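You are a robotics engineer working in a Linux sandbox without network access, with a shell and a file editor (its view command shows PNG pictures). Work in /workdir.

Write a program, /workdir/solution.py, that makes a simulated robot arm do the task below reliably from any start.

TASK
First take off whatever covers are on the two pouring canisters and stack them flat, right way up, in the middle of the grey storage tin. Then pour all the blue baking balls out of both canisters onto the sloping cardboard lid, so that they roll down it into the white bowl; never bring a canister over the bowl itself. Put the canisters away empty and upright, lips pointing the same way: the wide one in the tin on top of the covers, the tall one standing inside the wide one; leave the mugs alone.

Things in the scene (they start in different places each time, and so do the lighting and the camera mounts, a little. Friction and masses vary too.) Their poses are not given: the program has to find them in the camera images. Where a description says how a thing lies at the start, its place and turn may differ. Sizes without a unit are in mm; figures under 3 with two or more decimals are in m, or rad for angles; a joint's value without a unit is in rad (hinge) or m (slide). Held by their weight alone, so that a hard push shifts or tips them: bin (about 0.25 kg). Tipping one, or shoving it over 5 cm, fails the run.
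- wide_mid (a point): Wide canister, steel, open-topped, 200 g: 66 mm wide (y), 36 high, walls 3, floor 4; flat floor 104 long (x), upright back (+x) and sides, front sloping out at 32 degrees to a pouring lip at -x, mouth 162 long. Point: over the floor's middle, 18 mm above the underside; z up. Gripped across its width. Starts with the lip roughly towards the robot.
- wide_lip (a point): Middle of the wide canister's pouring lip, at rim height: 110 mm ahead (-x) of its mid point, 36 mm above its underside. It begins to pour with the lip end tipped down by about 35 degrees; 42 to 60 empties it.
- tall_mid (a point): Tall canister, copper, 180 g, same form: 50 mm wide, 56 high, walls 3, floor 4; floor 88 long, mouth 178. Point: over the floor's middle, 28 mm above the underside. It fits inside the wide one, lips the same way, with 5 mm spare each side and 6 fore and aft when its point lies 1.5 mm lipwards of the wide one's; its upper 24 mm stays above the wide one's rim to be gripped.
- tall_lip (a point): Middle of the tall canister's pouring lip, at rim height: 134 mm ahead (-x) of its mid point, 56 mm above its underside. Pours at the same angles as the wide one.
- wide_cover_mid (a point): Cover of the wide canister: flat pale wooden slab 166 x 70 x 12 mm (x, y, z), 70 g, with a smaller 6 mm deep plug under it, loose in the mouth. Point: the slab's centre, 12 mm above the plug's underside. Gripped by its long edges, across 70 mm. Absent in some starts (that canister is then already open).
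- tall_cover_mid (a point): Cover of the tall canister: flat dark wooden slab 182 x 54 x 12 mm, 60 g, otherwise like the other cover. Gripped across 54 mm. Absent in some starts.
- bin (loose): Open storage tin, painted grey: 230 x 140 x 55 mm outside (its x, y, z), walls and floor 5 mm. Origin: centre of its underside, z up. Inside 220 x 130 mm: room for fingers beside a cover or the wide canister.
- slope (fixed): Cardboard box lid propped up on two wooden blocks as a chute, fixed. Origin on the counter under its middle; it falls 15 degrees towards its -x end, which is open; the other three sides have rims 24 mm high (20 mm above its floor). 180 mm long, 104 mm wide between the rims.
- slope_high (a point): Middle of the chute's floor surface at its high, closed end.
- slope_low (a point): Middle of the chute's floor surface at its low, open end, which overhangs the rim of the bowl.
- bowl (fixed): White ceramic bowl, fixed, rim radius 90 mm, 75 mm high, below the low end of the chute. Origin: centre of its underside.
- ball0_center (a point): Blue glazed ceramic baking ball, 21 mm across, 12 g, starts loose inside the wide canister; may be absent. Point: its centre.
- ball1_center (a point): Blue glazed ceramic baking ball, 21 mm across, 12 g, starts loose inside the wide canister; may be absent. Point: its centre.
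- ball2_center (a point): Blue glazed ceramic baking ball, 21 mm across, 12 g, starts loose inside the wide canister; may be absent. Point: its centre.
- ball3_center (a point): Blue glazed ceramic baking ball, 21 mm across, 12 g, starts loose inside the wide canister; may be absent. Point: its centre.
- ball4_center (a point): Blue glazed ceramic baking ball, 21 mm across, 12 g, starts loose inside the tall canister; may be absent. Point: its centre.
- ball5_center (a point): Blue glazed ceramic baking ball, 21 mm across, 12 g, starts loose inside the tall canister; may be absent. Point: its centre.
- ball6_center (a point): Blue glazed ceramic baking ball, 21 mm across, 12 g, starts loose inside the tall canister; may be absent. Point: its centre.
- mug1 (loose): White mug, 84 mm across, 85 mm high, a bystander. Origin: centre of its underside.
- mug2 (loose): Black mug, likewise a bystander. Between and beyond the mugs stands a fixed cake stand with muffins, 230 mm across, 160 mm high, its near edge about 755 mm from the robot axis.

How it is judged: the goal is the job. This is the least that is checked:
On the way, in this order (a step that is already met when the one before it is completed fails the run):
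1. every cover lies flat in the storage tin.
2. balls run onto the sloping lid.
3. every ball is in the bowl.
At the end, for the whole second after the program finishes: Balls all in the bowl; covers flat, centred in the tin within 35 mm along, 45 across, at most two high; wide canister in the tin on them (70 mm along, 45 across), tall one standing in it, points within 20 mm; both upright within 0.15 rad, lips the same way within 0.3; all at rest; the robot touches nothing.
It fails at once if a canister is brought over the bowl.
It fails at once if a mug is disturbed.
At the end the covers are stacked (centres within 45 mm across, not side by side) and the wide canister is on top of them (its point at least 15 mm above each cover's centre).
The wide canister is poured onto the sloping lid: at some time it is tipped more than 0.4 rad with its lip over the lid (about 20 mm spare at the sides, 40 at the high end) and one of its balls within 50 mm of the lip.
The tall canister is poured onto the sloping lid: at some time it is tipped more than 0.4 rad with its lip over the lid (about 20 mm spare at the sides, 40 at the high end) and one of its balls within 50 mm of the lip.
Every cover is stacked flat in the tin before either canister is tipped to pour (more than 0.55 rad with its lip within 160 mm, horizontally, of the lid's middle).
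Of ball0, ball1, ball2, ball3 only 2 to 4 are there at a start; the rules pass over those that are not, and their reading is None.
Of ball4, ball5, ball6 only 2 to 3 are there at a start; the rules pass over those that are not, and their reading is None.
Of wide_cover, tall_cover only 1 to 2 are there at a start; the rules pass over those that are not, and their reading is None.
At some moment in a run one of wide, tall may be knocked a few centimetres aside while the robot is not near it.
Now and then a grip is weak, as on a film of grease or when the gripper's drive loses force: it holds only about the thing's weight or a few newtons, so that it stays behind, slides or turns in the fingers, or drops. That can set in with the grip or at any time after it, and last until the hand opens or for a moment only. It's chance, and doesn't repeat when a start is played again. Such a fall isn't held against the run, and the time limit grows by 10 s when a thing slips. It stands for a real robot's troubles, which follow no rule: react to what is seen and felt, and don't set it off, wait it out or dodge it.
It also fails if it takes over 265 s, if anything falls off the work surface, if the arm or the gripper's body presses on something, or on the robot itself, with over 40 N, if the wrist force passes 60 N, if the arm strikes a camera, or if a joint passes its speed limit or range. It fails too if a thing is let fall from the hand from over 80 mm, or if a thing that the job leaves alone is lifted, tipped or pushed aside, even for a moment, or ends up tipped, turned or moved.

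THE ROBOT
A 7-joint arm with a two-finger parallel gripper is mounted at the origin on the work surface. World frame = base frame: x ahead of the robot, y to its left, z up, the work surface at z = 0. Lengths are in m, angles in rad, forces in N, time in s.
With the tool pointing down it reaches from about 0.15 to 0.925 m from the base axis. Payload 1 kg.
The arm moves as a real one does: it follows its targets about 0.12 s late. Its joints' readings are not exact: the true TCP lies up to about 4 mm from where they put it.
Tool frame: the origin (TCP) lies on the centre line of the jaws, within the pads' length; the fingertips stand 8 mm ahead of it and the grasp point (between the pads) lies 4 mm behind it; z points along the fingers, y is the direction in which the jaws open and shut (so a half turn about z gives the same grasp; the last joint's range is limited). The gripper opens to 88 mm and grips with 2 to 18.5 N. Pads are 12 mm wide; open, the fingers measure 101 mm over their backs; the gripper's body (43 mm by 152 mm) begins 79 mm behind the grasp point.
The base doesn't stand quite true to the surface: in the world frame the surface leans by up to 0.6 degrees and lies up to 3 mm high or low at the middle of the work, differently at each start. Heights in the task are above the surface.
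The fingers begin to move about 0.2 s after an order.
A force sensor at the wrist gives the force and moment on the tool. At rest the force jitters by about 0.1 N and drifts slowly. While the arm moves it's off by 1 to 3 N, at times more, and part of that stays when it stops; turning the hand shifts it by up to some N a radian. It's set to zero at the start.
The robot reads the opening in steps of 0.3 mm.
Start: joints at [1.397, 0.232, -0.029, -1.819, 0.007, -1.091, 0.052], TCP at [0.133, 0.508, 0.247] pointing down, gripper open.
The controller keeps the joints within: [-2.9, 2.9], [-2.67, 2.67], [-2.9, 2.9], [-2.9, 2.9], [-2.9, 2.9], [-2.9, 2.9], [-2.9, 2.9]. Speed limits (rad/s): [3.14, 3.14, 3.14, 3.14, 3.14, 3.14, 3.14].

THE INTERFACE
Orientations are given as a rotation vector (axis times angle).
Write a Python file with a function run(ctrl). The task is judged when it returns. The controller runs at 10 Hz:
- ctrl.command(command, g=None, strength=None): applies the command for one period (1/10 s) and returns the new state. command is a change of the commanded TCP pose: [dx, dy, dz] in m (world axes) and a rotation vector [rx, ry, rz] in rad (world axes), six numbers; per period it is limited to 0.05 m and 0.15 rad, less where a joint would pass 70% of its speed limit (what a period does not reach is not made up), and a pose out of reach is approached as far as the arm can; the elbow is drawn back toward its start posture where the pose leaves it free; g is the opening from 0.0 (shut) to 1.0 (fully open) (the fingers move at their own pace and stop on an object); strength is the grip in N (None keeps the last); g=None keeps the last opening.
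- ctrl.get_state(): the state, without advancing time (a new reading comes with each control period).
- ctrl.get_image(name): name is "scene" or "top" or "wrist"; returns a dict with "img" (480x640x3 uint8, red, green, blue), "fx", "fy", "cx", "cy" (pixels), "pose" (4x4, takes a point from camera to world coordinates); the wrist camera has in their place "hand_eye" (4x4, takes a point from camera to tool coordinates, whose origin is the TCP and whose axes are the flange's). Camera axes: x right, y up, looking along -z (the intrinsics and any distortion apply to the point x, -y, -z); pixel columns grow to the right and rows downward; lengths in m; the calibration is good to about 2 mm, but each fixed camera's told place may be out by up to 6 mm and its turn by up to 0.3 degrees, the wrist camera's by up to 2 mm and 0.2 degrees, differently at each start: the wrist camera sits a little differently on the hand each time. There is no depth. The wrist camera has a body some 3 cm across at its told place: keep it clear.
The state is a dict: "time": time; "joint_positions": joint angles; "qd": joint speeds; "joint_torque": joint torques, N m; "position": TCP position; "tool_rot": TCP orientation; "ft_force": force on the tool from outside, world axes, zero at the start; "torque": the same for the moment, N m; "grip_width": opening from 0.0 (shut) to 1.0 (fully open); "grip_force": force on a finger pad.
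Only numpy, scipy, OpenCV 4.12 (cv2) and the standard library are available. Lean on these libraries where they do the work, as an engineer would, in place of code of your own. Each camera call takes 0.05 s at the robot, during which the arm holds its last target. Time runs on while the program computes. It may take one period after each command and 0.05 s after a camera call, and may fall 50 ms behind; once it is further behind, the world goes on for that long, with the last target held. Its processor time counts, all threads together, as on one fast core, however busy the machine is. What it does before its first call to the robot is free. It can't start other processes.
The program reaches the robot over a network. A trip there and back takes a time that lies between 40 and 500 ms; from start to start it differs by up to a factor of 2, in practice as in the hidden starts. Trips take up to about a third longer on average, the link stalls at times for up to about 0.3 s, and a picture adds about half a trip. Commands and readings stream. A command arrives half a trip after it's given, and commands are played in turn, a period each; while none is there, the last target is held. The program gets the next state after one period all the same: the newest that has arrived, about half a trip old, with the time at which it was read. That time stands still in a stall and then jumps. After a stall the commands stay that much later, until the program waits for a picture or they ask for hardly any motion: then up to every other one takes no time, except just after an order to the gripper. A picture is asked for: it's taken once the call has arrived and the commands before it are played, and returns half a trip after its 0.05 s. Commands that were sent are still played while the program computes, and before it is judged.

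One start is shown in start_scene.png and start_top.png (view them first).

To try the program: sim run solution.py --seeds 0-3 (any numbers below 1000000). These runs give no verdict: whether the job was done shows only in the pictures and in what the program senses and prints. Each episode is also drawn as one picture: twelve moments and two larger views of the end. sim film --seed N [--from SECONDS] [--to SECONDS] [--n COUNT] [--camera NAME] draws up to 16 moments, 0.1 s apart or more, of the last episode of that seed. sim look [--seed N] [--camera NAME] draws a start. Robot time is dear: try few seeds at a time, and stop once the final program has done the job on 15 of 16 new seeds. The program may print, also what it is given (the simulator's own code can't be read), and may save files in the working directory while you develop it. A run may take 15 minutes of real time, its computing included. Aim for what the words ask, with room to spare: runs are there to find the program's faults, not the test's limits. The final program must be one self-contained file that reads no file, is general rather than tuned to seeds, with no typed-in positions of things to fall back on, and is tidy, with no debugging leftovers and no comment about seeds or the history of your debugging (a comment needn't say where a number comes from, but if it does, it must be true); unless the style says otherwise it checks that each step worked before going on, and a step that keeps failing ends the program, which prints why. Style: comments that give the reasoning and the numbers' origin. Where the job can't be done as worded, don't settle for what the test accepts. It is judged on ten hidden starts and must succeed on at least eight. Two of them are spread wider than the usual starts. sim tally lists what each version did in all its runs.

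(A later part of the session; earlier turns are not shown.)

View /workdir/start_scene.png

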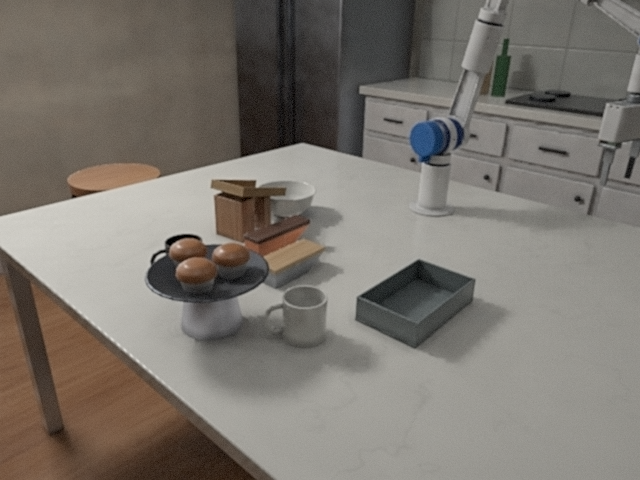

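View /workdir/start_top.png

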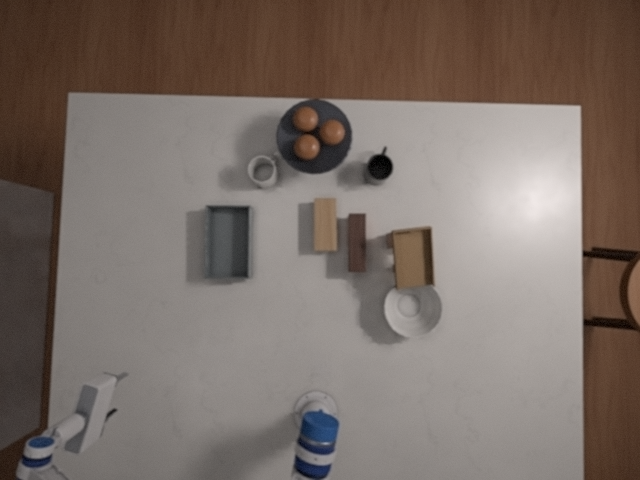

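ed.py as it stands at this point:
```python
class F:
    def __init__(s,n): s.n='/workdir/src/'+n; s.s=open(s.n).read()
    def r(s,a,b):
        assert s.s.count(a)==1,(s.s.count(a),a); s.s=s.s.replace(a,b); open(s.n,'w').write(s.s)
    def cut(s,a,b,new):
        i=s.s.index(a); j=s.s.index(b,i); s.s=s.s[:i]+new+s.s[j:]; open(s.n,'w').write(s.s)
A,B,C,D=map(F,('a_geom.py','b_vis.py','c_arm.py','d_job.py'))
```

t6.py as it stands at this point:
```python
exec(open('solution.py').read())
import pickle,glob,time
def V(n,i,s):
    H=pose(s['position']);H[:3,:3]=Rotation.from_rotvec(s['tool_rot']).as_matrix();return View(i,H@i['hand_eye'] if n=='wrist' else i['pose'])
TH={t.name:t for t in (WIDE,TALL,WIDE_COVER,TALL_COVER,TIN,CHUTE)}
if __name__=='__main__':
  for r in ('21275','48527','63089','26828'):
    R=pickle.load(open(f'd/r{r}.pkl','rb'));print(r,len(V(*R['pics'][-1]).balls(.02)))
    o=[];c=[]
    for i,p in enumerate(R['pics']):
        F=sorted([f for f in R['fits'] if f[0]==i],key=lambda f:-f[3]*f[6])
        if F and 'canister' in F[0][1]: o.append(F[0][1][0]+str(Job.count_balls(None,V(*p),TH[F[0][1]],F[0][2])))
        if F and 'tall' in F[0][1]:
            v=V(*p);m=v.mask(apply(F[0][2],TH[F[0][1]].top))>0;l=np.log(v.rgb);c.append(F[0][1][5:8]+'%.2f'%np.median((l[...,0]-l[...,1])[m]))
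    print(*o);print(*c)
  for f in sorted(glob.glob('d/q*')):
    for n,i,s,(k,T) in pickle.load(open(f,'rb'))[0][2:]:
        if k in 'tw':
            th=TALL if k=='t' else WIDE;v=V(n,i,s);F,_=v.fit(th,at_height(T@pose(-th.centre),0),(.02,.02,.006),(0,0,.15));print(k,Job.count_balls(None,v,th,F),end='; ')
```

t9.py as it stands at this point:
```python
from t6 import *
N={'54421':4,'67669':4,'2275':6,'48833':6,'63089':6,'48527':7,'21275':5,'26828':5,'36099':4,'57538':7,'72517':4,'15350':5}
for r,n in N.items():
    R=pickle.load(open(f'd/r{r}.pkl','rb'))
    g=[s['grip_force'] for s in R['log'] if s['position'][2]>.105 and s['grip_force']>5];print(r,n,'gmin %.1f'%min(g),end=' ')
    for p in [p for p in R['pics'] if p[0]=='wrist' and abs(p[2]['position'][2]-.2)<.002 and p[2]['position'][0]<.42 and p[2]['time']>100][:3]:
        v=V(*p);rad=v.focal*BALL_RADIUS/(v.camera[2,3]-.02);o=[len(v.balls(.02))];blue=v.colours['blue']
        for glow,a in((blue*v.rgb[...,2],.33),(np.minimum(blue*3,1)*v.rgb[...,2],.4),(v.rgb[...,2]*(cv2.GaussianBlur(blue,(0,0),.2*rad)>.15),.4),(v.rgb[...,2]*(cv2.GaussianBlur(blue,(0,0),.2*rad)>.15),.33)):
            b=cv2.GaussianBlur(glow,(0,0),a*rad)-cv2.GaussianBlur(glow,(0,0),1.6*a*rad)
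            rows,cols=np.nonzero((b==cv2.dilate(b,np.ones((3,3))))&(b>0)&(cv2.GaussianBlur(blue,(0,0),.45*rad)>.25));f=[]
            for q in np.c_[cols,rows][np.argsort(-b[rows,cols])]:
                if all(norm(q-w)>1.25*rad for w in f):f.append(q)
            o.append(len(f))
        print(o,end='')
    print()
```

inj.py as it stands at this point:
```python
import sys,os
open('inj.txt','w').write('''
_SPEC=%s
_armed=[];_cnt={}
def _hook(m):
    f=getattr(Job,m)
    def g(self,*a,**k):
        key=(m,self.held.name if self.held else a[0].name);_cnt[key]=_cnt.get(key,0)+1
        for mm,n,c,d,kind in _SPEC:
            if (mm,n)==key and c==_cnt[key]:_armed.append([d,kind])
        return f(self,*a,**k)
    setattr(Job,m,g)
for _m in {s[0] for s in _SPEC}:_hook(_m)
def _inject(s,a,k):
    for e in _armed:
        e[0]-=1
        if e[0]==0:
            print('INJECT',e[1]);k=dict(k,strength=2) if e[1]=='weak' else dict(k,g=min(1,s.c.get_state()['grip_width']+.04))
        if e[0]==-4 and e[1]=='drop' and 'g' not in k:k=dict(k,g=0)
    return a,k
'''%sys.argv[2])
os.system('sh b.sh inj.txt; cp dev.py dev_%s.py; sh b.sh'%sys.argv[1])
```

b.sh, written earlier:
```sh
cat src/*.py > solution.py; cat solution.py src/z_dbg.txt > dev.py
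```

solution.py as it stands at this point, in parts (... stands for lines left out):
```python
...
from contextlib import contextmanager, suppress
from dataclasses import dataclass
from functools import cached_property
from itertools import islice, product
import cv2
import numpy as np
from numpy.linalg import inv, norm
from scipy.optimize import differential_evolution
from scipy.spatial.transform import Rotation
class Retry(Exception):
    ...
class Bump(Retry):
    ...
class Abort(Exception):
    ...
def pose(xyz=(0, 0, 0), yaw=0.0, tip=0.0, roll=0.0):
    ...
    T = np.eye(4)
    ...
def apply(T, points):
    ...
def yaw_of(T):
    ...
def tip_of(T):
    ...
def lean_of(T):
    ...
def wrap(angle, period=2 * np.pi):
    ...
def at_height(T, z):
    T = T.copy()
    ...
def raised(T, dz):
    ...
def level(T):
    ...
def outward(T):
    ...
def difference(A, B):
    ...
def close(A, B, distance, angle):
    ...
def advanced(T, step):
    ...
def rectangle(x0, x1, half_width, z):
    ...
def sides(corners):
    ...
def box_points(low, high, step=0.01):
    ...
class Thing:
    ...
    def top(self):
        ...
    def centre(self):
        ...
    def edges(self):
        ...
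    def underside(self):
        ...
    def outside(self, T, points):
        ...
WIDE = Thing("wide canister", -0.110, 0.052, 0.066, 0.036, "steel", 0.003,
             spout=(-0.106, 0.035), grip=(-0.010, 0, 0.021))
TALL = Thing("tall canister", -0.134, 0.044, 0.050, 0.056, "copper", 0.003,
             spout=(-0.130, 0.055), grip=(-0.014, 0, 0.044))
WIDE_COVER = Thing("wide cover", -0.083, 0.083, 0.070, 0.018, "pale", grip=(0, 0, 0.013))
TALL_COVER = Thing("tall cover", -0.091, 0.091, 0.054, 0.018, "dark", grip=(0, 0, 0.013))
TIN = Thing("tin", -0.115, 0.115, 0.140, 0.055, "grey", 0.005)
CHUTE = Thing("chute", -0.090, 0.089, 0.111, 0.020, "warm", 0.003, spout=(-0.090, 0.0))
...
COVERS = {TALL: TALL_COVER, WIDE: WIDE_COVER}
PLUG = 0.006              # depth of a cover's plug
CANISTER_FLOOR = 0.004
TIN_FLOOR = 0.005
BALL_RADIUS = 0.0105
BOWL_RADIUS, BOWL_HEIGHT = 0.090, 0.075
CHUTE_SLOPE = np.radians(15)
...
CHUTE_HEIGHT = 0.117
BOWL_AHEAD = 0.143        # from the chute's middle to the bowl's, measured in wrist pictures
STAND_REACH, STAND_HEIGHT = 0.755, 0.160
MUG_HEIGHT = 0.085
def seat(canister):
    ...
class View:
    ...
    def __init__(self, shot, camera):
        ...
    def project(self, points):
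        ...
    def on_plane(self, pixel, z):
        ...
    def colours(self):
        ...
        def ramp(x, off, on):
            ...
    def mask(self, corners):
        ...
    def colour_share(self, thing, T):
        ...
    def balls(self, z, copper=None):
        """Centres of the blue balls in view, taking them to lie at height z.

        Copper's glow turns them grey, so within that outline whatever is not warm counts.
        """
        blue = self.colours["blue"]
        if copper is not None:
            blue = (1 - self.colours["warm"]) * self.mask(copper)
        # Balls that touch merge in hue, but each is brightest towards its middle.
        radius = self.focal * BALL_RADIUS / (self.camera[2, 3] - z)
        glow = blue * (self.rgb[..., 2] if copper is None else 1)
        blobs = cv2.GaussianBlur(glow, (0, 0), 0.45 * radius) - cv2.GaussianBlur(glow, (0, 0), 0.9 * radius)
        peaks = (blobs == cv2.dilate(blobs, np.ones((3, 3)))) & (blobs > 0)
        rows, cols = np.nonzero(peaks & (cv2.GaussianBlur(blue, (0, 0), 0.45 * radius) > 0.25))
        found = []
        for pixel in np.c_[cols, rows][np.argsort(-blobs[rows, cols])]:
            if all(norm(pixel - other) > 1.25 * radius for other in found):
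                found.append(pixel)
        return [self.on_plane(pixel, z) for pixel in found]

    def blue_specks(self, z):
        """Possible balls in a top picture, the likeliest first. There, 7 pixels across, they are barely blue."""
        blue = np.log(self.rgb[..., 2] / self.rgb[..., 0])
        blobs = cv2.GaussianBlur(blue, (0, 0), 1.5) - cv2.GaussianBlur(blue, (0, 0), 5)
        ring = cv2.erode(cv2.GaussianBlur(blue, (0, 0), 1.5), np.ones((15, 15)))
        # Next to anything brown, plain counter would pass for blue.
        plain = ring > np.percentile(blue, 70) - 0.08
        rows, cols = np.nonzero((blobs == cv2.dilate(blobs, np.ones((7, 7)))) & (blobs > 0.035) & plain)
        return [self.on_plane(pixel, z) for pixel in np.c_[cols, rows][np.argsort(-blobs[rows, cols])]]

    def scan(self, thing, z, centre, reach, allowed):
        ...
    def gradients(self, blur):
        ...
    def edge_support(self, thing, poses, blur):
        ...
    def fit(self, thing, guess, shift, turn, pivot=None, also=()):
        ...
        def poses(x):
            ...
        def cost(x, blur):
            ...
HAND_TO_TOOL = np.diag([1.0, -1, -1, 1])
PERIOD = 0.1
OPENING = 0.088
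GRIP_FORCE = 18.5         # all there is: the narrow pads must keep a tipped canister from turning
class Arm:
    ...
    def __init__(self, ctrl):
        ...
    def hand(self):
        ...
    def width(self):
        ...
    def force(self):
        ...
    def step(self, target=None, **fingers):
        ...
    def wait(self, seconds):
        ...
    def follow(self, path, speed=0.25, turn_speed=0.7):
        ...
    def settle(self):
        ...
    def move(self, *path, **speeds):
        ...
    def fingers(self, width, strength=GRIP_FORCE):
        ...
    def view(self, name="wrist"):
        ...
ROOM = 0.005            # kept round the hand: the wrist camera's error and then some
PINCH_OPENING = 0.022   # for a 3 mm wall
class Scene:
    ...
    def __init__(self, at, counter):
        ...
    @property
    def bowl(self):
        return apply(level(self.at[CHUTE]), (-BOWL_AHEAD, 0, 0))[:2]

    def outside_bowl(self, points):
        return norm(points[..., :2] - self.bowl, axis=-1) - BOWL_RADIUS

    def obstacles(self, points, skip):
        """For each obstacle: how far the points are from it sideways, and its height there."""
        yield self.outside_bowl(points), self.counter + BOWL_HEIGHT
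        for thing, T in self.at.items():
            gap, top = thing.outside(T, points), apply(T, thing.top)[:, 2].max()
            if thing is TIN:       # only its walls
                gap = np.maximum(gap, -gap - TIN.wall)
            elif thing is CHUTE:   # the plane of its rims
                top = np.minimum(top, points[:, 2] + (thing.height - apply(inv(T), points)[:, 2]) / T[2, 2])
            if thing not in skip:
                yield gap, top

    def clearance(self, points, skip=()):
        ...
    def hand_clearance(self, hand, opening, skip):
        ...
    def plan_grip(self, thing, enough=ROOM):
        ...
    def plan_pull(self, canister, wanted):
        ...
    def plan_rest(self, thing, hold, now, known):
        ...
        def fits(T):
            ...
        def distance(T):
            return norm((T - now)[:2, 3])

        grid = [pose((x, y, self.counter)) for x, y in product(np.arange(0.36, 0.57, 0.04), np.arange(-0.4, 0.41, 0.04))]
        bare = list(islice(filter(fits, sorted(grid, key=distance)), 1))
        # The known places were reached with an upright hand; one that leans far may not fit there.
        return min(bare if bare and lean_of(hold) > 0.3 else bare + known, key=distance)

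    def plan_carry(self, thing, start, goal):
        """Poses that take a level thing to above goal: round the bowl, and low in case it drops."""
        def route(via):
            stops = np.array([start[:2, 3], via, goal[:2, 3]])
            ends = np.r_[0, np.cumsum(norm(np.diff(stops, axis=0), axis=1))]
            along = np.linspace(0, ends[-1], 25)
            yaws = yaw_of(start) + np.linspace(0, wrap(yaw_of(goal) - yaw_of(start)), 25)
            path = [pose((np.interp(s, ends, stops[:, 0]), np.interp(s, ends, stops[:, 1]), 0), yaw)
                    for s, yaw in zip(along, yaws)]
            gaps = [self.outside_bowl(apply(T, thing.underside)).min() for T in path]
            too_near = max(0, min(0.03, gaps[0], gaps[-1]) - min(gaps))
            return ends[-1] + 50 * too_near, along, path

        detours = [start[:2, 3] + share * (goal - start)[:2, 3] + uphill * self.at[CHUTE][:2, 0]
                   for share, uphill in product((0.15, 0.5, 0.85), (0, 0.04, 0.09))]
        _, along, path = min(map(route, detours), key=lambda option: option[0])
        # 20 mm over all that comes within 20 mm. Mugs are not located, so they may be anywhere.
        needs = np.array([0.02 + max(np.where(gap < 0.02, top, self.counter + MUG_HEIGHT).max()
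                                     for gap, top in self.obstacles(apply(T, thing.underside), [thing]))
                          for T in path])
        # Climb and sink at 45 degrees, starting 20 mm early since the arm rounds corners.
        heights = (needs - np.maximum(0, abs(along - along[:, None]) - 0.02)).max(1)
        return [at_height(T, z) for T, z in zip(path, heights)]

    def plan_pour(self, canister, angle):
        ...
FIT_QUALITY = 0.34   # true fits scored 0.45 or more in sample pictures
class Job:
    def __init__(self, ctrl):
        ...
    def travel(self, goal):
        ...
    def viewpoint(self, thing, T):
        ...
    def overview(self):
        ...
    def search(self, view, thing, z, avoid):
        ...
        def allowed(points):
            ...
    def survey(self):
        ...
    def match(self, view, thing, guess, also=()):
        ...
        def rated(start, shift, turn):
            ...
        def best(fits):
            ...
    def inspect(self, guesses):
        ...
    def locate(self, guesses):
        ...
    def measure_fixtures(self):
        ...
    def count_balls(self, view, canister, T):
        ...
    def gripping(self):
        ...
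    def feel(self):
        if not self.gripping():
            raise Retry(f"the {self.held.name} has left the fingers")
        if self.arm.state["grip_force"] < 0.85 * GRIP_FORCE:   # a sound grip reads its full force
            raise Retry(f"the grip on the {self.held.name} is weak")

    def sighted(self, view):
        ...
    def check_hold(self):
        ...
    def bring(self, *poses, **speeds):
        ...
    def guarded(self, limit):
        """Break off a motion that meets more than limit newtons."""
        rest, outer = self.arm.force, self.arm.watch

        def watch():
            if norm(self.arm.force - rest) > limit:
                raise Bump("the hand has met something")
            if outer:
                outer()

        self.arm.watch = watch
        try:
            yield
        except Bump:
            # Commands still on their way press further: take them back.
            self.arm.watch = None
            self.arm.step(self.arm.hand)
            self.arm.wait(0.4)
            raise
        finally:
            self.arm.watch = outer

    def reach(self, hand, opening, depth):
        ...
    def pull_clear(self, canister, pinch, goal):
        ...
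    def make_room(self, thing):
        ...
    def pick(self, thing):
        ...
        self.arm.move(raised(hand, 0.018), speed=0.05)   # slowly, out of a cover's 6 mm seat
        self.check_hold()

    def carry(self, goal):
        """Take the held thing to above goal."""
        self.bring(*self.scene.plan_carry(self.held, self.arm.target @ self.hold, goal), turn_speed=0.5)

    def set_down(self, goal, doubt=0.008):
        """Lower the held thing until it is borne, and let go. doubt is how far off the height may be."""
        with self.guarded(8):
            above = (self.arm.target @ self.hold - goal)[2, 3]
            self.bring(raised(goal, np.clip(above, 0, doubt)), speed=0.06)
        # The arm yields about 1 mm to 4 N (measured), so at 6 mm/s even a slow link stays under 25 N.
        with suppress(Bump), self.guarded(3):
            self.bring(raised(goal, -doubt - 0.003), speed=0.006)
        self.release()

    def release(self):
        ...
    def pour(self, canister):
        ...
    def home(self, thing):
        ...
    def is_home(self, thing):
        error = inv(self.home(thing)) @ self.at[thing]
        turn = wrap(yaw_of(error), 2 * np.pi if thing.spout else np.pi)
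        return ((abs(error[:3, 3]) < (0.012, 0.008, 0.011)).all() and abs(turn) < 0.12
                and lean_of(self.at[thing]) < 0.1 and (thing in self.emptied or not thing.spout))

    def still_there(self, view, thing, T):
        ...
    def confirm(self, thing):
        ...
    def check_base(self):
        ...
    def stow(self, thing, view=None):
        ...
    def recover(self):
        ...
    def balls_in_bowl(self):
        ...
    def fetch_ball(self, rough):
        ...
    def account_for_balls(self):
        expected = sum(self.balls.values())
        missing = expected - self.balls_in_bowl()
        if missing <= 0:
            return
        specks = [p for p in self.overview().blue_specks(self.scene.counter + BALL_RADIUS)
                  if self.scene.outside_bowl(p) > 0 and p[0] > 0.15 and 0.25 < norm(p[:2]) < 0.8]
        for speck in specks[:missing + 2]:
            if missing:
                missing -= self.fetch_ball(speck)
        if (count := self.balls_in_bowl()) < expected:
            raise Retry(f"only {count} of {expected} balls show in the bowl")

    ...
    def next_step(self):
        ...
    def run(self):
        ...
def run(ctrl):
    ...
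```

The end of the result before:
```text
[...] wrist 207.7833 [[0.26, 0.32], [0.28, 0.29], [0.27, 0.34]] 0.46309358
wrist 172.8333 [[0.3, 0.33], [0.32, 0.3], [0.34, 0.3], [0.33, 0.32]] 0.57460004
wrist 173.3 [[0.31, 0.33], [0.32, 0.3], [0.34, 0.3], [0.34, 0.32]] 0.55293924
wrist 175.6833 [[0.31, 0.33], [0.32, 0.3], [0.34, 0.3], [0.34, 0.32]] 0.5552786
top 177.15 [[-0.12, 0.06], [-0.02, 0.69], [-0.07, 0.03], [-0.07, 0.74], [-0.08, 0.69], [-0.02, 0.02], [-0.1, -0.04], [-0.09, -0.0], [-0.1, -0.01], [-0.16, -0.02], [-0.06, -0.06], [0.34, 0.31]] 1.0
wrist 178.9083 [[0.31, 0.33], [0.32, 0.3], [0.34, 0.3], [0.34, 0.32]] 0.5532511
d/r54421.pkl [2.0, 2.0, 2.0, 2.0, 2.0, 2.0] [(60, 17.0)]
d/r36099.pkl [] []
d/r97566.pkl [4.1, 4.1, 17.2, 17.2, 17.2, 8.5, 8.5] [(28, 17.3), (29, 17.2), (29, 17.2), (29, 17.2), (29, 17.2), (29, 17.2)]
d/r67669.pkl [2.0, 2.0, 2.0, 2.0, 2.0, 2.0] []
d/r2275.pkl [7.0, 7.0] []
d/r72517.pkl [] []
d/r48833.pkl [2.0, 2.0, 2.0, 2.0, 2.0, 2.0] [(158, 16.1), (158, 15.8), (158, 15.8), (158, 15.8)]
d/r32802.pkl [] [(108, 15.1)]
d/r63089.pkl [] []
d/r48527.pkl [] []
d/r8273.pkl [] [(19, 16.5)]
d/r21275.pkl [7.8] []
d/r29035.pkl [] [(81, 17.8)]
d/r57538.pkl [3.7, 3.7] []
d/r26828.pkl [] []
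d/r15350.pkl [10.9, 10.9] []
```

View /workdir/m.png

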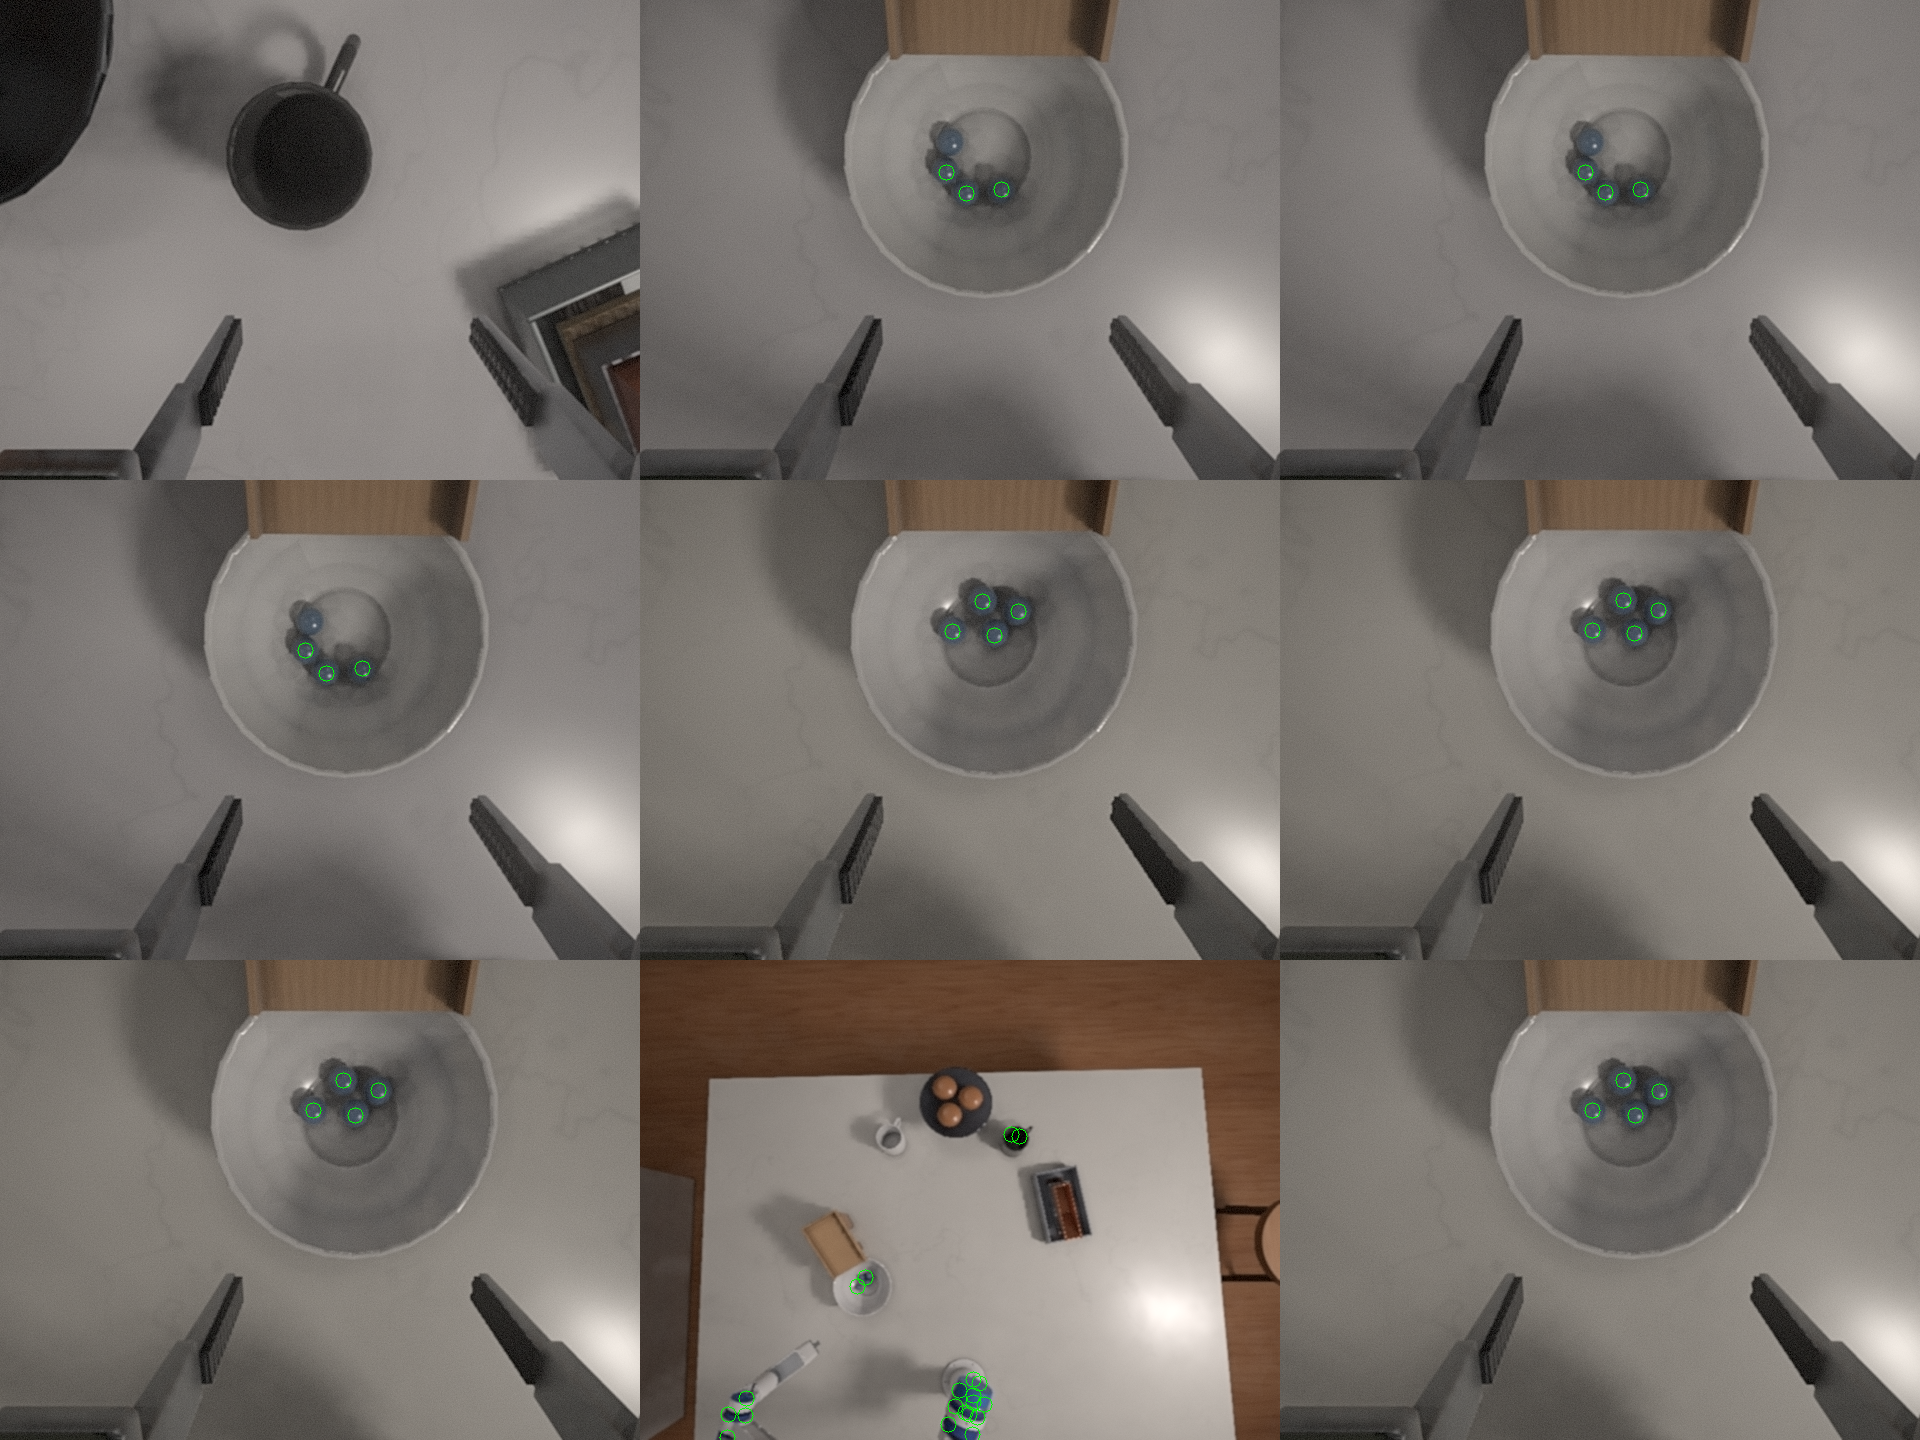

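```bash
cd /workdir; python3 - <<'E'
from ed import *
B.r("(cv2.GaussianBlur(blue, (0, 0), 0.45 * radius) > 0.25))","(cv2.GaussianBlur(blue, (0, 0), 0.45 * radius) > enough))")
B.r('''        blue = self.colours["blue"]
        if copper is not None:
            blue = (1 - self.colours["warm"]) * self.mask(copper)''','''        blue, enough = self.colours["blue"], 0.13
        if copper is not None:
            blue, enough = (1 - self.colours["warm"]) * self.mask(copper), 0.3''')
B.r("        rows, cols = np.nonzero((blobs == cv2.dilate(blobs, np.ones((7, 7)))) & (blobs > 0.035) & plain)","""        plain &= self.rgb[..., 2] > 0.33 * np.percentile(self.rgb[..., 2], 80)   # not the black mug
        rows, cols = np.nonzero((blobs == cv2.dilate(blobs, np.ones((7, 7)))) & (blobs > 0.022) & plain)""")
D.r("0.25 < norm(p[:2]) < 0.8]","0.25 < norm(p[:2]) < 0.87]")
D.r("< 0.85 * GRIP_FORCE","< 0.95 * GRIP_FORCE")
D.r('''            self.arm.step(self.arm.hand)
''','''            self.arm.step(raised(self.arm.hand, 0.0007))
''')
D.r("take them back.","take them back, and ease off a little.")
D.r("self.guarded(3)","self.guarded(2)")
D.r("(abs(error[:3, 3]) < (0.012, 0.008, 0.011)).all()","(abs(error[:3, 3]) < (0.014, across, 0.011)).all()")
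D.r("        turn = wrap(yaw_of(error)","        across = 0.008 if self.stowed else 0.014   # only what rests on a cover has to balance\n        turn = wrap(yaw_of(error)")
D.r('''    def plan_carry''','''    def plan_escape(self, thing, start):
        """The least sideways move after which a thing can rise past the chute and the bowl, which overhang."""
        gap = min(0.005, self.clearance(apply(start, thing.underside), [thing]))
        for distance, angle in product(np.arange(0, 0.05, 0.006), np.radians((90, -90, 135, -135, 180, 45, -45))):
            T = start @ pose((distance * np.cos(angle), distance * np.sin(angle), 0))
            if self.beside_fixtures(thing, T) > 0.012 and self.clearance(apply(T, thing.underside), [thing]) >= gap:
                return T
        return start

    def plan_carry''')
D.r('''    def obstacles''','''    def beside_fixtures(self, thing, T):
        """The gap, seen from above, between a thing and the chute or the bowl."""
        points = apply(T, thing.underside)
        return min(self.outside_bowl(points).min(), CHUTE.outside(self.at[CHUTE], points).min())

    def obstacles''')
D.cut("        self.bring(*self.scene.plan_carry","    def set_down",'''        thing, start = self.held, self.arm.target @ self.hold
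        tight = start[2, 3] < BOWL_HEIGHT + 0.02 and self.scene.beside_fixtures(thing, start) < 0.06
        if tight:
            start = self.scene.plan_escape(thing, start)
        path = self.scene.plan_carry(thing, start, goal)
        if tight:   # no rounded corners next to the chute: out, then up, then away
            for T in (start, path[0]):
                self.arm.follow([T @ inv(self.hold)], speed=0.15)
        self.bring(*path, turn_speed=0.5)

''')
E
sh b.sh; cat > t11.py <<'E'
from t6 import *
for f in glob.glob('d/r*'):
    R=pickle.load(open(f,'rb'));o=[]
    for i,p in enumerate(R['pics']):
        F=[f for f in R['fits'] if f[0]==i]
        if F and 'canister' in F[0][1] and p[2]['grip_force']>18 and F[0][3]>.25: o.append(F[0][1][0]+str(Job.count_balls(None,V(*p),TH[F[0][1]],F[0][2])))
    print(*o)
E
python3 t11.py; python3 t9.py | cut -c1-24; python3 inj.py b "[('carry','wide canister',1,10,'drop')]"
sim run dev_b.py --seeds 14 | grep -v "still"
```

```bash
cd /workdir; sed -n '/^# -* the job/,$p' solution.py; awk 'length>115' solution.py | wc -l
```

```text
w2 w2 w2 w2 w2 w0 w0 w0 t2 t2 t2 t0 t0 t0 t0 t0 w0 t0
w2 w2 w2 w0 w0 w0 t2 t2 t2 t0 t0 w0 t0
w4 w4 w1 w1 w1 w0 w0 w0 t3 t3 t3 t0 t0 w0 t0
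w2 w2 w2 w2 w2 w2 w0 w0 w0 t2 t2 t2 t2 t2 t2 t0 t0 w0 t0
w3 w3 w3 w3 w3 w0 w0 w0 t3 t3 t3 t0 t0 t0 t0 w0 t0
w2 w2 w2 w0 w0 w0 t2 t2 t2 t0 t0 w0 t0
w4 w4 w4 w4 w4 w4 w3 w3 w0 w0 w0 t2 t2 t2 t2 t2 t2 t0 t0 w0 t0
w2 w2 w0 w0 w0 w0 w0 w0 t3 t3 t3 t3 t3 t0 t0 w0 t0
w4 w4 w4 w0 w0 w0 t2 t2 t2 t0 t0 w0 t0
w4 w4 w3 w3 w3 w0 w0 w0 t3 t3 t3 t0 t0 w0 t0

w2 w2 w0 w0 w0 t3 t3 t3 t0 t0 w0 t0
w4 w4 w4 w4
w4 w4 w4 w0 w0 w0 t3 t3 t3 t0 t0 w0 t0
w3 w3 w3 w0 w0 w0 t2 t2 t2 t0 t0 w0 t0
w2 w2 w2 w0 w0 w0 t3 t3 t3 t0 t0 w0 t0
54421 4 gmin 18.5 [4, 4,
67669 4 gmin 18.5 [4, 4,
2275 6 gmin 18.5 [6, 6, 
48833 6 gmin 18.5 [6, 6,
63089 6 gmin 18.5 [6, 6,
48527 7 gmin 18.5 [6, 6,
21275 5 gmin 18.5 [5, 5,
26828 5 gmin 18.5 [5, 5,
36099 4 gmin 18.5 [4, 4,
57538 7 gmin 18.5 [7, 7,
72517 4 gmin 18.5 [4, 4,
15350 5 gmin 18.5 [5, 5,
seed 14: ran (190.72 s, 26.6 s of it while the program computed)
  peaks (forces smoothed over 0.04 s; joint_speed as a share of its limit): {'wrist_N': 7.36, 'joint_speed': 0.39}
  printed:
    23.4 Trouble: the grip on the tall cover is weak.
    31.5 touch tall cover 3.1
    56.4 touch wide cover 0.7
    70.0 INJECT drop
    70.3 Trouble: the wide canister has left the fingers.
    116.5 touch wide canister 2.0
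    154.8 touch tall canister -1.5
    164.8 Trouble: a spilled ball lies where the hand cannot go.
    172.3 Trouble: a spilled ball lies where the hand cannot go.
    179.8 Trouble: a spilled ball lies where the hand cannot go.
    187.3 Trouble: a spilled ball lies where the hand cannot go.
    189.3 Stopping: it keeps going wrong: a spilled ball lies where the hand cannot go.
    189.3 rec 97566
seed 14 drawn, picture: /workdir/pics/film_40_14.png
1 run
```

```text
# ---------------------------------------------------------------- the job

FIT_QUALITY = 0.34   # true fits scored 0.45 or more in sample pictures


class Job:
    def __init__(self, ctrl):
        self.arm = Arm(ctrl)
        self.at = {}
        self.scene = Scene(self.at, 0.0)
        self.unseen = list(COVERS)   # canisters not yet checked for a cover
        self.stowed = []       # what is in the tin, from the bottom up
        self.emptied = set()
        self.balls = {}        # how many each canister held
        self.parking = {}      # where each thing was first picked up: free to put it down again
        self.upset = set()     # things that slipped, and may lie anyhow
        self.held = None
        self.hold = None       # the held thing's pose in the hand
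        self.first_hold = None
        self.parallax = None   # how the camera's mounting error shifts what it sees in the hand

    # ---- finding things

    def travel(self, goal):
        """Move the empty hand, above the chute and the cake stand."""
        now = self.arm.target
        if norm(difference(now, goal)) > 1e-4:
            self.arm.move(at_height(now, max(now[2, 3], 0.19)), goal, speed=0.33, turn_speed=0.8)

    def viewpoint(self, thing, T):
        """A hand pose from which the whole top shows, clear of the fingers."""
        middle = apply(T, thing.centre)
        above = pose(middle, yaw_of(outward(T))) @ pose((-0.02, 0, 0))
        return at_height(above, max(0.2, middle[2] + (0.21 if thing is TIN else 0.16)))

    def overview(self):
        """A top picture, with the arm swung out of it to the side."""
        side = 1.2 * np.sign(self.arm.target[1, 3])
        self.travel(pose(yaw=side) @ pose((0.45, 0, 0.25), -side / 2))
        return self.arm.view("top")

    def search(self, view, thing, z, avoid):
        """Candidates for a thing in a top picture, short of the cake stand and off what is to be avoided."""
        def allowed(points):
            ok = (norm(points[:, :2], axis=1) < 0.9) & (points[:, 0] > 0.1) & (points[:, 0] < STAND_REACH)
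            for other in avoid:
                ok &= other.outside(self.at[other], points) > 0.015
            return ok

        return view.scan(thing, z + thing.height, (0.45, 0), 0.66, allowed)

    def survey(self):
        """Rough places of everything from the top camera, the most distinct things first."""
        view = self.arm.view("top")
        for thing, z in ((CHUTE, CHUTE_HEIGHT), (TIN, 0), (TALL, 0), (WIDE, 0)):
            found = self.search(view, thing, z, self.at)
            if thing in COVERS:
                # Any shadow can pass for steel, so a fair match of the pale cover beats one of that.
                covered = self.search(view, COVERS[thing], seat(thing)[2, 3], self.at)
                found += [(score + (thing is WIDE and score > 0.35), T @ inv(seat(thing))) for score, T in covered]
            if not found:
                raise Abort(f"the {thing.name} is not to be seen")
            self.at[thing] = max(found, key=lambda item: item[0])[1] @ pose(tip=CHUTE_SLOPE * (thing is CHUTE))

    def match(self, view, thing, guess, also=()):
        """The best fit of a thing anywhere in a wrist picture, and its quality from 0 to 1."""
        heights = [guess[2, 3]]
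        if thing in self.upset:
            heights += [z for z in self.scene.counter + np.array([0, 0.025, 0.05]) if abs(z - heights[0]) > 0.005]
        starts = [level(guess)] + [T for z in heights for _, T in view.scan(
            thing, z + thing.height, apply(guess, thing.centre), 0.22, lambda points: points[:, 0] > 0)]
        starts = [T @ pose(tip=CHUTE_SLOPE * (thing is CHUTE)) for i, T in enumerate(starts)
                  if not any(close(T, U, 0.008, 0.1) for U in starts[:i])]

        def rated(start, shift, turn):
            T, support = view.fit(thing, start, shift, turn, also=also)
            sunk = thing in self.upset and T[2, 3] < self.scene.counter - 0.012
            return T, support * min(1, view.colour_share(thing, T) / 0.6) * (not sunk)

        def best(fits):
            return max(fits, key=lambda fit: fit[1])

        depth = 0.013 if thing in self.upset or thing is TIN else 0.006
        T, quality = best(rated(T, (0.015, 0.015, depth), (0, 0, 0.15)) for T in starts)
        if thing in self.upset:
            if thing.spout:
                turned = T @ pose(thing.centre, np.pi) @ pose(-thing.centre)
                other, other_quality = rated(turned, (0.008, 0.008, 0.006), (0, 0, 0.05))
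                if other_quality > quality and abs(wrap(yaw_of(other) - yaw_of(guess))) < 2:
                    T, quality = other, other_quality
            # Two more freedoms always fit a little better: believe a lean only if it is clearly so.
            leaning, gain = best(rated(U, (0.02, 0.02, 0.025), (0.5, 0.5, 0.15)) for U in [T] + starts[:3])
            if gain > 1.12 * quality:
                T, quality = leaning, gain
        return T, quality

    def inspect(self, guesses):
        """Look for whichever of {thing: guessed pose} is there, moving until it is squarely in view."""
        thing, T = next(iter(guesses.items()))
        for _ in range(3):
            also = []
            if thing in self.upset:   # height and lean are unknown: add a view from the side
                away = -np.sign(self.at[CHUTE][1, 3])
                self.travel(self.viewpoint(thing, T) @ pose((0, 0.06 * away, 0.02)))
                also.append(self.arm.view())
            self.travel(self.viewpoint(thing, T))
            view = self.arm.view()
            fits = {each: self.match(view, each, guess, also) for each, guess in guesses.items()}
            thing = max(fits, key=lambda each: fits[each][1])
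            T, quality = fits[thing]
            if quality < 0.2:
                break
            if close(self.viewpoint(thing, T), self.arm.target, 0.02, 0.2):
                if quality < FIT_QUALITY:
                    break
                self.at[thing] = T
                return thing, view
            guesses = {each: fit[0] for each, fit in fits.items()}
        return None, None

    def locate(self, guesses):
        """As inspect(), but ask the top camera if nothing is where it was."""
        thing, view = self.inspect(guesses)
        if thing:
            return thing, view
        top = self.overview()
        found = [(score, each, T) for each, guess in guesses.items()
                 for score, T in self.search(top, each, guess[2, 3], ())]
        for _, each, T in sorted(found, key=lambda item: -item[0])[:3]:
            # The alternatives (a canister and its cover) move together.
            thing, view = self.inspect({other: T @ inv(level(guesses[each])) @ guess
                                        for other, guess in guesses.items()})
            if thing:
                return thing, view
        raise Retry(f"the {next(iter(guesses)).name} is not to be found the right way up")

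    def measure_fixtures(self):
        for thing in sorted((TIN, CHUTE), key=lambda each: -self.at[each][1, 3]):   # the nearer first
            _, view = self.locate({thing: self.at[thing]})
            if thing is TIN:
                self.at[TIN] = at_height(self.at[TIN], self.scene.counter)
                continue
            # Its rims hardly show against its floor, so size alone can miss the height by
            # 12 mm. A second view, 110 mm to the side, triangulates it.
            self.travel(self.arm.target @ pose((0, -0.11 * np.sign(self.at[CHUTE][1, 3]), 0)))
            self.at[CHUTE], _ = view.fit(CHUTE, at_height(self.at[CHUTE], CHUTE_HEIGHT),
                                         (0.008, 0.008, 0.007), (0, 0, 0.03), also=[self.arm.view()])

    def count_balls(self, view, canister, T):
        mouth = rectangle(canister.front + 0.01, canister.back - 0.004, canister.width / 2 - 0.004, canister.height)
        balls = view.balls(T[2, 3] + CANISTER_FLOOR + BALL_RADIUS, apply(T, mouth) if canister is TALL else None)
        return sum(canister.outside(T, ball) < 0 for ball in balls)

    # ---- holding things

    def gripping(self):
        return abs(self.arm.width - self.held.width) < 0.008 and self.arm.state["grip_force"] > 0.1

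    def feel(self):
        if not self.gripping():
            raise Retry(f"the {self.held.name} has left the fingers")
        if self.arm.state["grip_force"] < 0.95 * GRIP_FORCE:   # a sound grip reads its full force
            raise Retry(f"the grip on the {self.held.name} is weak")

    def sighted(self, view):
        """Update the held thing's pose in the hand from a wrist picture. False if it cannot be made out."""
        thing, eye = self.held, self.arm.hand @ self.parallax
        pivot = inv(self.hold)[:3, 3]
        _, unmoved = view.fit(thing, eye @ self.hold, (0.001, 0.0005, 0.002), (0, 0.02, 0), pivot)
        # The pads leave it three freedoms: two slides and the turn about the line between them.
        fits = [view.fit(thing, eye @ pose(tip=tip) @ self.hold, (slide, 0, slide), (0, turn, 0), pivot)
                for tip, slide, turn in ((0, 0.008, 0.3), (0.3, 0.02, 0.6), (-0.85, 0.02, 0.6))]
        # An edge in the background can add a quarter to the support of a wrong pose, so a jump
        # needs more evidence than creep. Only part of it is in view: good fits score about 0.4.
        fits = [(T, support) for T, support in fits if support > max(
            0.25, unmoved * (1.12 if close(inv(T) @ eye, inv(self.hold), 0.003, 0.12) else 1.35))]
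        if fits:
            T, support = max(fits, key=lambda fit: fit[1] * view.colour_share(thing, fit[0]))
            self.hold = inv(eye) @ T
        return bool(fits) or unmoved > 0.2

    def check_hold(self):
        """A sound grip creeps by up to 0.1 rad in a pour, which is allowed for. Much more is a slip."""
        view = self.arm.view()
        self.feel()
        if not (self.sighted(view) and close(inv(self.hold), inv(self.first_hold), 0.005, 0.2)):
            raise Retry(f"the {self.held.name} has shifted in the fingers")
        return view

    def bring(self, *poses, **speeds):
        """Move so that the held thing goes through the poses."""
        self.arm.move(*(T @ inv(self.hold) for T in poses), **speeds)

    @contextmanager
    def guarded(self, limit):
        """Break off a motion that meets more than limit newtons."""
        rest, outer = self.arm.force, self.arm.watch

        def watch():
            if norm(self.arm.force - rest) > limit:
                raise Bump("the hand has met something")
            if outer:
                outer()

        self.arm.watch = watch
        try:
            yield
        except Bump:
            # Commands still on their way press further: take them back, and ease off a little.
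            self.arm.watch = None
            self.arm.step(raised(self.arm.hand, 0.0007))
            self.arm.wait(0.4)
            raise
        finally:
            self.arm.watch = outer

    def reach(self, hand, opening, depth):
        """Bring the open fingers to a grip that lies depth below the top of what is gripped."""
        self.arm.step(g=opening / OPENING)
        ready = hand @ pose((0, 0, depth + 0.025))
        self.arm.move(at_height(ready, max(0.17, ready[2, 3])), ready, speed=0.2)
        with self.guarded(8):
            self.arm.move(hand, speed=0.03)

    def pull_clear(self, canister, pinch, goal):
        print(f"Pulling the {canister.name} clear of its neighbour.")
        self.reach(self.at[canister] @ pinch, PINCH_OPENING, 0)
        self.arm.fingers(0, strength=10)
        with self.guarded(10):
            self.arm.move(goal @ pinch, speed=0.03)
        self.arm.fingers(PINCH_OPENING)
        self.arm.follow([raised(self.arm.target, 0.03)], speed=0.1)
        self.arm.step(g=1.0)
        self.at[canister] = goal

    def make_room(self, thing):
        """Slide an open canister aside: the hemmed-in thing itself, or else its neighbour."""
        for canister in sorted(COVERS, key=lambda each: each is not thing):
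            cover = COVERS[canister]
            covered = canister in self.unseen or (
                cover in self.at and cover.outside(self.at[cover], self.at[canister][:3, 3]) < 0.02)
            if covered or not self.scene.plan_pull(canister, thing):
                continue
            if canister is not thing:
                self.locate({canister: self.at[canister]})
            if plan := self.scene.plan_pull(canister, thing):
                self.pull_clear(canister, *plan)
            self.locate({thing: self.at[thing]})
            return

    def pick(self, thing):
        if self.scene.plan_grip(thing)[2] < ROOM:
            self.make_room(thing)
        hand, opening, room = self.scene.plan_grip(thing)
        T = self.at[thing]
        if room < -0.002:
            raise Retry(f"there is no room for the hand at the {thing.name}")
        self.reach(hand, opening, thing.height - thing.grip[2])
        self.arm.fingers(0)
        if abs(self.arm.width - thing.width) > 0.0025:   # a cover is 4 mm wider than its canister
            raise Retry(f"the fingers closed to {self.arm.width * 1000:.0f} mm on the {thing.name}")

        # The jaws have centred and squared it, so a sideways offset in the picture is the camera's.
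        seen = inv(self.arm.hand) @ T
        self.held, self.hold = thing, pose(seen[:3, 3] * (1, 0, 1), tip=tip_of(seen))
        self.first_hold, self.arm.watch = self.hold, self.feel
        self.parking.setdefault(thing, level(T))
        view = self.arm.view()
        seen, _ = view.fit(thing, self.arm.hand @ self.hold, (0.002, 0.003, 0.002), (0, 0, 0.006), thing.grip)
        self.parallax = inv(self.arm.hand) @ seen @ inv(self.hold)
        self.feel()
        self.arm.move(raised(hand, 0.018), speed=0.05)   # slowly, out of a cover's 6 mm seat
        self.check_hold()

    def carry(self, goal):
        """Take the held thing to above goal."""
        thing, start = self.held, self.arm.target @ self.hold
        tight = start[2, 3] < BOWL_HEIGHT + 0.02 and self.scene.beside_fixtures(thing, start) < 0.06
        if tight:
            start = self.scene.plan_escape(thing, start)
        path = self.scene.plan_carry(thing, start, goal)
        if tight:   # no rounded corners next to the chute: out, then up, then away
            for T in (start, path[0]):
                self.arm.follow([T @ inv(self.hold)], speed=0.15)
        self.bring(*path, turn_speed=0.5)

    def set_down(self, goal, doubt=0.008):
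        """Lower the held thing until it is borne, and let go. doubt is how far off the height may be."""
        with self.guarded(8):
            above = (self.arm.target @ self.hold - goal)[2, 3]
            self.bring(raised(goal, np.clip(above, 0, doubt)), speed=0.06)
        # The arm yields about 1 mm to 4 N (measured), so at 6 mm/s even a slow link stays under 25 N.
        with suppress(Bump), self.guarded(2):
            self.bring(raised(goal, -doubt - 0.003), speed=0.006)
        self.release()

    def release(self):
        thing, self.held, self.arm.watch = self.held, None, None
        self.at[thing] = level(self.arm.hand @ self.hold)
        self.arm.fingers(min(OPENING, thing.width + 0.022))
        self.arm.follow([self.arm.target @ pose((0, 0, 0.035))], speed=0.1)
        self.arm.step(g=1.0)

    def pour(self, canister):
        """Tip to 49 degrees, inside the 42 to 60 that empty it; further if a ball stays."""
        self.carry(self.scene.plan_pour(canister, 0)[0])
        self.check_hold()
        above = self.arm.target @ self.hold
        for angle in np.radians((49, 56, 60)):
            path = self.scene.plan_pour(canister, angle)
            # Slowly, so that the balls gather at the slope and leave it without a run-up.
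            self.bring(*path, speed=0.08, turn_speed=0.25)
            self.arm.wait(0.5)
            self.check_hold()
            self.bring(*path[::-1], above, speed=0.1, turn_speed=0.4)
            if not self.count_balls(self.check_hold(), canister, self.arm.hand @ self.parallax @ self.hold):
                self.emptied.add(canister)
                return
        raise Retry(f"balls stay in the {canister.name}")

    # ---- stacking in the tin

    def home(self, thing):
        """Where a thing belongs, given what is in the tin already."""
        if not self.stowed:
            return at_height(self.at[TIN], self.scene.counter + TIN_FLOOR)
        base = self.stowed[-1]
        if thing is TALL:
            return level(self.at[WIDE]) @ pose((-0.0015, 0, CANISTER_FLOOR))
        # 20 mm back puts both canisters' weight over the covers' middle and both lips within the tin.
        return level(self.at[base]) @ pose((0.02 * (thing is WIDE), 0, base.height))

    def is_home(self, thing):
        error = inv(self.home(thing)) @ self.at[thing]
        across = 0.008 if self.stowed else 0.014   # only what rests on a cover has to balance
        turn = wrap(yaw_of(error), 2 * np.pi if thing.spout else np.pi)
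        return ((abs(error[:3, 3]) < (0.014, across, 0.011)).all() and abs(turn) < 0.12
                and lean_of(self.at[thing]) < 0.1 and (thing in self.emptied or not thing.spout))

    def still_there(self, view, thing, T):
        """Whether a picture bears out pose T about as well as any other; and the pose it shows."""
        near, support = view.fit(thing, T, (0.004, 0.004, 0.005), (0, 0, 0.025))
        _, quality = self.match(view, thing, T)
        # The least support is for the dark cover in the tin's shadow: 0.45 in sample pictures.
        return support > max(0.28, 0.78 * quality) and view.colour_share(thing, near) > 0.4, near

    def confirm(self, thing):
        """Look at a thing that was just let go.

        If it has stayed put, jaws and touch have told its place better than the camera can,
        except lengthwise.
        """
        left = self.at[thing]
        self.travel(self.viewpoint(thing, left))
        there, seen = self.still_there(self.arm.view(), thing, left)
        self.at[thing] = left @ pose(((inv(left) @ seen)[0, 3], 0, 0))
        if not (there and self.is_home(thing)):
            raise Retry(f"the {thing.name} does not sit right in the tin")

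    def check_base(self):
        """Look past the held thing at the top of the stack, which may have been knocked meanwhile."""
        base = self.stowed[-1]
        side = np.sign(apply(inv(self.at[base]), self.arm.target[:3, 3])[1])
        self.carry(self.home(self.held) @ pose((0, 0.11 * side, 0)))
        if not self.still_there(self.arm.view(), base, self.at[base])[0]:
            self.upset.add(self.stowed.pop())
            raise Retry(f"the {base.name} has moved in the tin")

    def stow(self, thing, view=None):
        """Put a thing in its place in the tin, by way of the chute if it holds balls.

        view is a picture in which it has just been located, if there is one.
        """
        view = view or self.locate({thing: self.at[thing]})[1]
        if thing.spout:
            count = self.count_balls(view, thing, self.at[thing])
            self.balls.setdefault(thing, count)
        if not self.is_home(thing):
            self.pick(thing)
            if thing.spout and thing not in self.emptied:
                self.pour(thing)
            if self.stowed and (thing is TALL or thing in self.upset):
                self.check_base()
            self.carry(self.home(thing))
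            self.check_hold()
            self.set_down(self.home(thing))
            self.upset.discard(thing)
            self.confirm(thing)
        self.upset.discard(thing)
        self.stowed.append(thing)

    def recover(self):
        """Get the hand empty and clear. What is still held is put down, to be gripped afresh."""
        thing, self.arm.watch = self.held, None
        self.arm.wait(0.3)
        view = self.arm.view()
        if thing and self.gripping():
            with suppress(Retry):
                self.sighted(view)
                now, spot = self.arm.target @ self.hold, self.at[thing]
                if norm((now - spot)[:2, 3]) > 0.03 or now[2, 3] > spot[2, 3] + 0.04:
                    known = [self.parking[thing]]
                    if not thing.spout and self.upset == {thing}:   # a cover may as well go on to the tin
                        known.append(self.home(thing))
                    spot = self.scene.plan_rest(thing, self.hold, now, known)
                    self.carry(spot)
                    with self.guarded(8):
                        self.bring(raised(spot, 0.05), speed=0.08)
                    if self.gripping():
                        self.sighted(self.arm.view())
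                if self.gripping() and not close(self.arm.hand @ self.hold, spot, 0.005, 0.1):
                    self.set_down(spot, doubt=0.015)
        if self.held:
            fell = not self.gripping()
            self.release()
            if fell:
                self.at[thing] = at_height(self.at[thing], self.scene.counter)
        else:
            self.arm.fingers(min(OPENING, self.arm.width + 0.015))
            self.arm.move(self.arm.target @ pose((0, 0, 0.035)), speed=0.1)
            self.arm.step(g=1.0)

    # ---- spilled balls

    def balls_in_bowl(self):
        self.travel(pose((*self.scene.bowl, 0.2), yaw_of(self.at[CHUTE])) @ pose((-0.06, 0, 0)))
        return sum(self.scene.outside_bowl(ball) < 0 for ball in self.arm.view().balls(0.02))

    def fetch_ball(self, rough):
        """Pick up a ball that a dropped canister spilled, and let it roll down the chute.

        Returns False if a closer look shows no ball there.
        """
        z = self.scene.counter + BALL_RADIUS + TIN_FLOOR * (TIN.outside(self.at[TIN], rough) < 0)
        heading = np.arctan2(rough[1], rough[0])
        self.travel(pose((*rough[:2], 0.19), heading) @ pose((-0.06, 0, 0)))
        ball = min(self.arm.view().balls(z), key=lambda each: norm(each - rough), default=None)
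        if ball is None or norm(ball - rough) > 0.08 or self.scene.outside_bowl(ball) < 0:
            return False
        opening = 0.045
        hand = max((pose(ball + (0, 0, 0.002), heading + turn) for turn in np.radians((0, 30, -30, 60, -60, 90))),
                   key=lambda H: self.scene.hand_clearance(H, opening, ()))
        if self.scene.hand_clearance(hand, opening, ()) < 0.002:
            raise Retry("a spilled ball lies where the hand cannot go")
        self.reach(hand, opening, BALL_RADIUS)
        self.arm.fingers(0, strength=8)
        if abs(self.arm.width - 2 * BALL_RADIUS) > 0.004:
            raise Retry("the fingers missed a spilled ball")
        drop = pose(apply(self.at[CHUTE], (0, 0, 0.025)), yaw_of(self.at[CHUTE]))
        self.travel(at_height(drop, 0.19))
        self.arm.move(drop, speed=0.1)
        self.arm.fingers(opening)
        self.arm.follow([at_height(drop, 0.2)])
        self.arm.step(g=1.0)
        return True

    def account_for_balls(self):
        expected = sum(self.balls.values())
        missing = expected - self.balls_in_bowl()
        if missing <= 0:
            return
        specks = [p for p in self.overview().blue_specks(self.scene.counter + BALL_RADIUS)
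                  if self.scene.outside_bowl(p) > 0 and p[0] > 0.15 and 0.25 < norm(p[:2]) < 0.87]
        for speck in specks[:missing + 2]:
            if missing:
                missing -= self.fetch_ball(speck)
        if (count := self.balls_in_bowl()) < expected:
            raise Retry(f"only {count} of {expected} balls show in the bowl")

    # ---- the whole job

    def next_step(self):
        """Do the first thing that is left to do: the covers, then the wide and the tall canister."""
        waiting = [cover for cover in COVERS.values() if cover in self.at and cover not in self.stowed]
        view = None
        if self.unseen and not waiting:
            canister = self.unseen[0]
            cover = COVERS[canister]
            found, view = self.locate({cover: self.at[canister] @ seat(canister), canister: self.at[canister]})
            self.unseen.pop(0)
            if found is canister:
                return
            self.at[canister] = self.at[cover] @ inv(seat(canister))
            if not self.stowed:
                self.scene.counter = self.at[canister][2, 3]
            waiting = [cover]
        thing = (waiting or [each for each in (WIDE, TALL) if each not in self.stowed])[0]
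        try:
            self.stow(thing, view)
        except Retry:
            self.upset.add(thing)
            raise

    def run(self):
        self.survey()
        self.measure_fixtures()
        troubles = []
        while True:
            try:
                while TALL not in self.stowed:
                    self.next_step()
                self.account_for_balls()
                return
            except Retry as why:
                print(f"Trouble: {why}.")
                troubles.append(str(why))
                self.recover()
                if troubles.count(str(why)) == 4 or len(troubles) == 8:
                    raise Abort(f"it keeps going wrong: {why}") from why


def run(ctrl):
    job = Job(ctrl)
    try:
        job.run()
    except (Abort, Retry) as why:
        print(f"Stopping: {why}.")
    else:
        print(f"Done: {sum(job.balls.values())} balls in the bowl; in the tin:",
              ", ".join(thing.name for thing in job.stowed))
3
```

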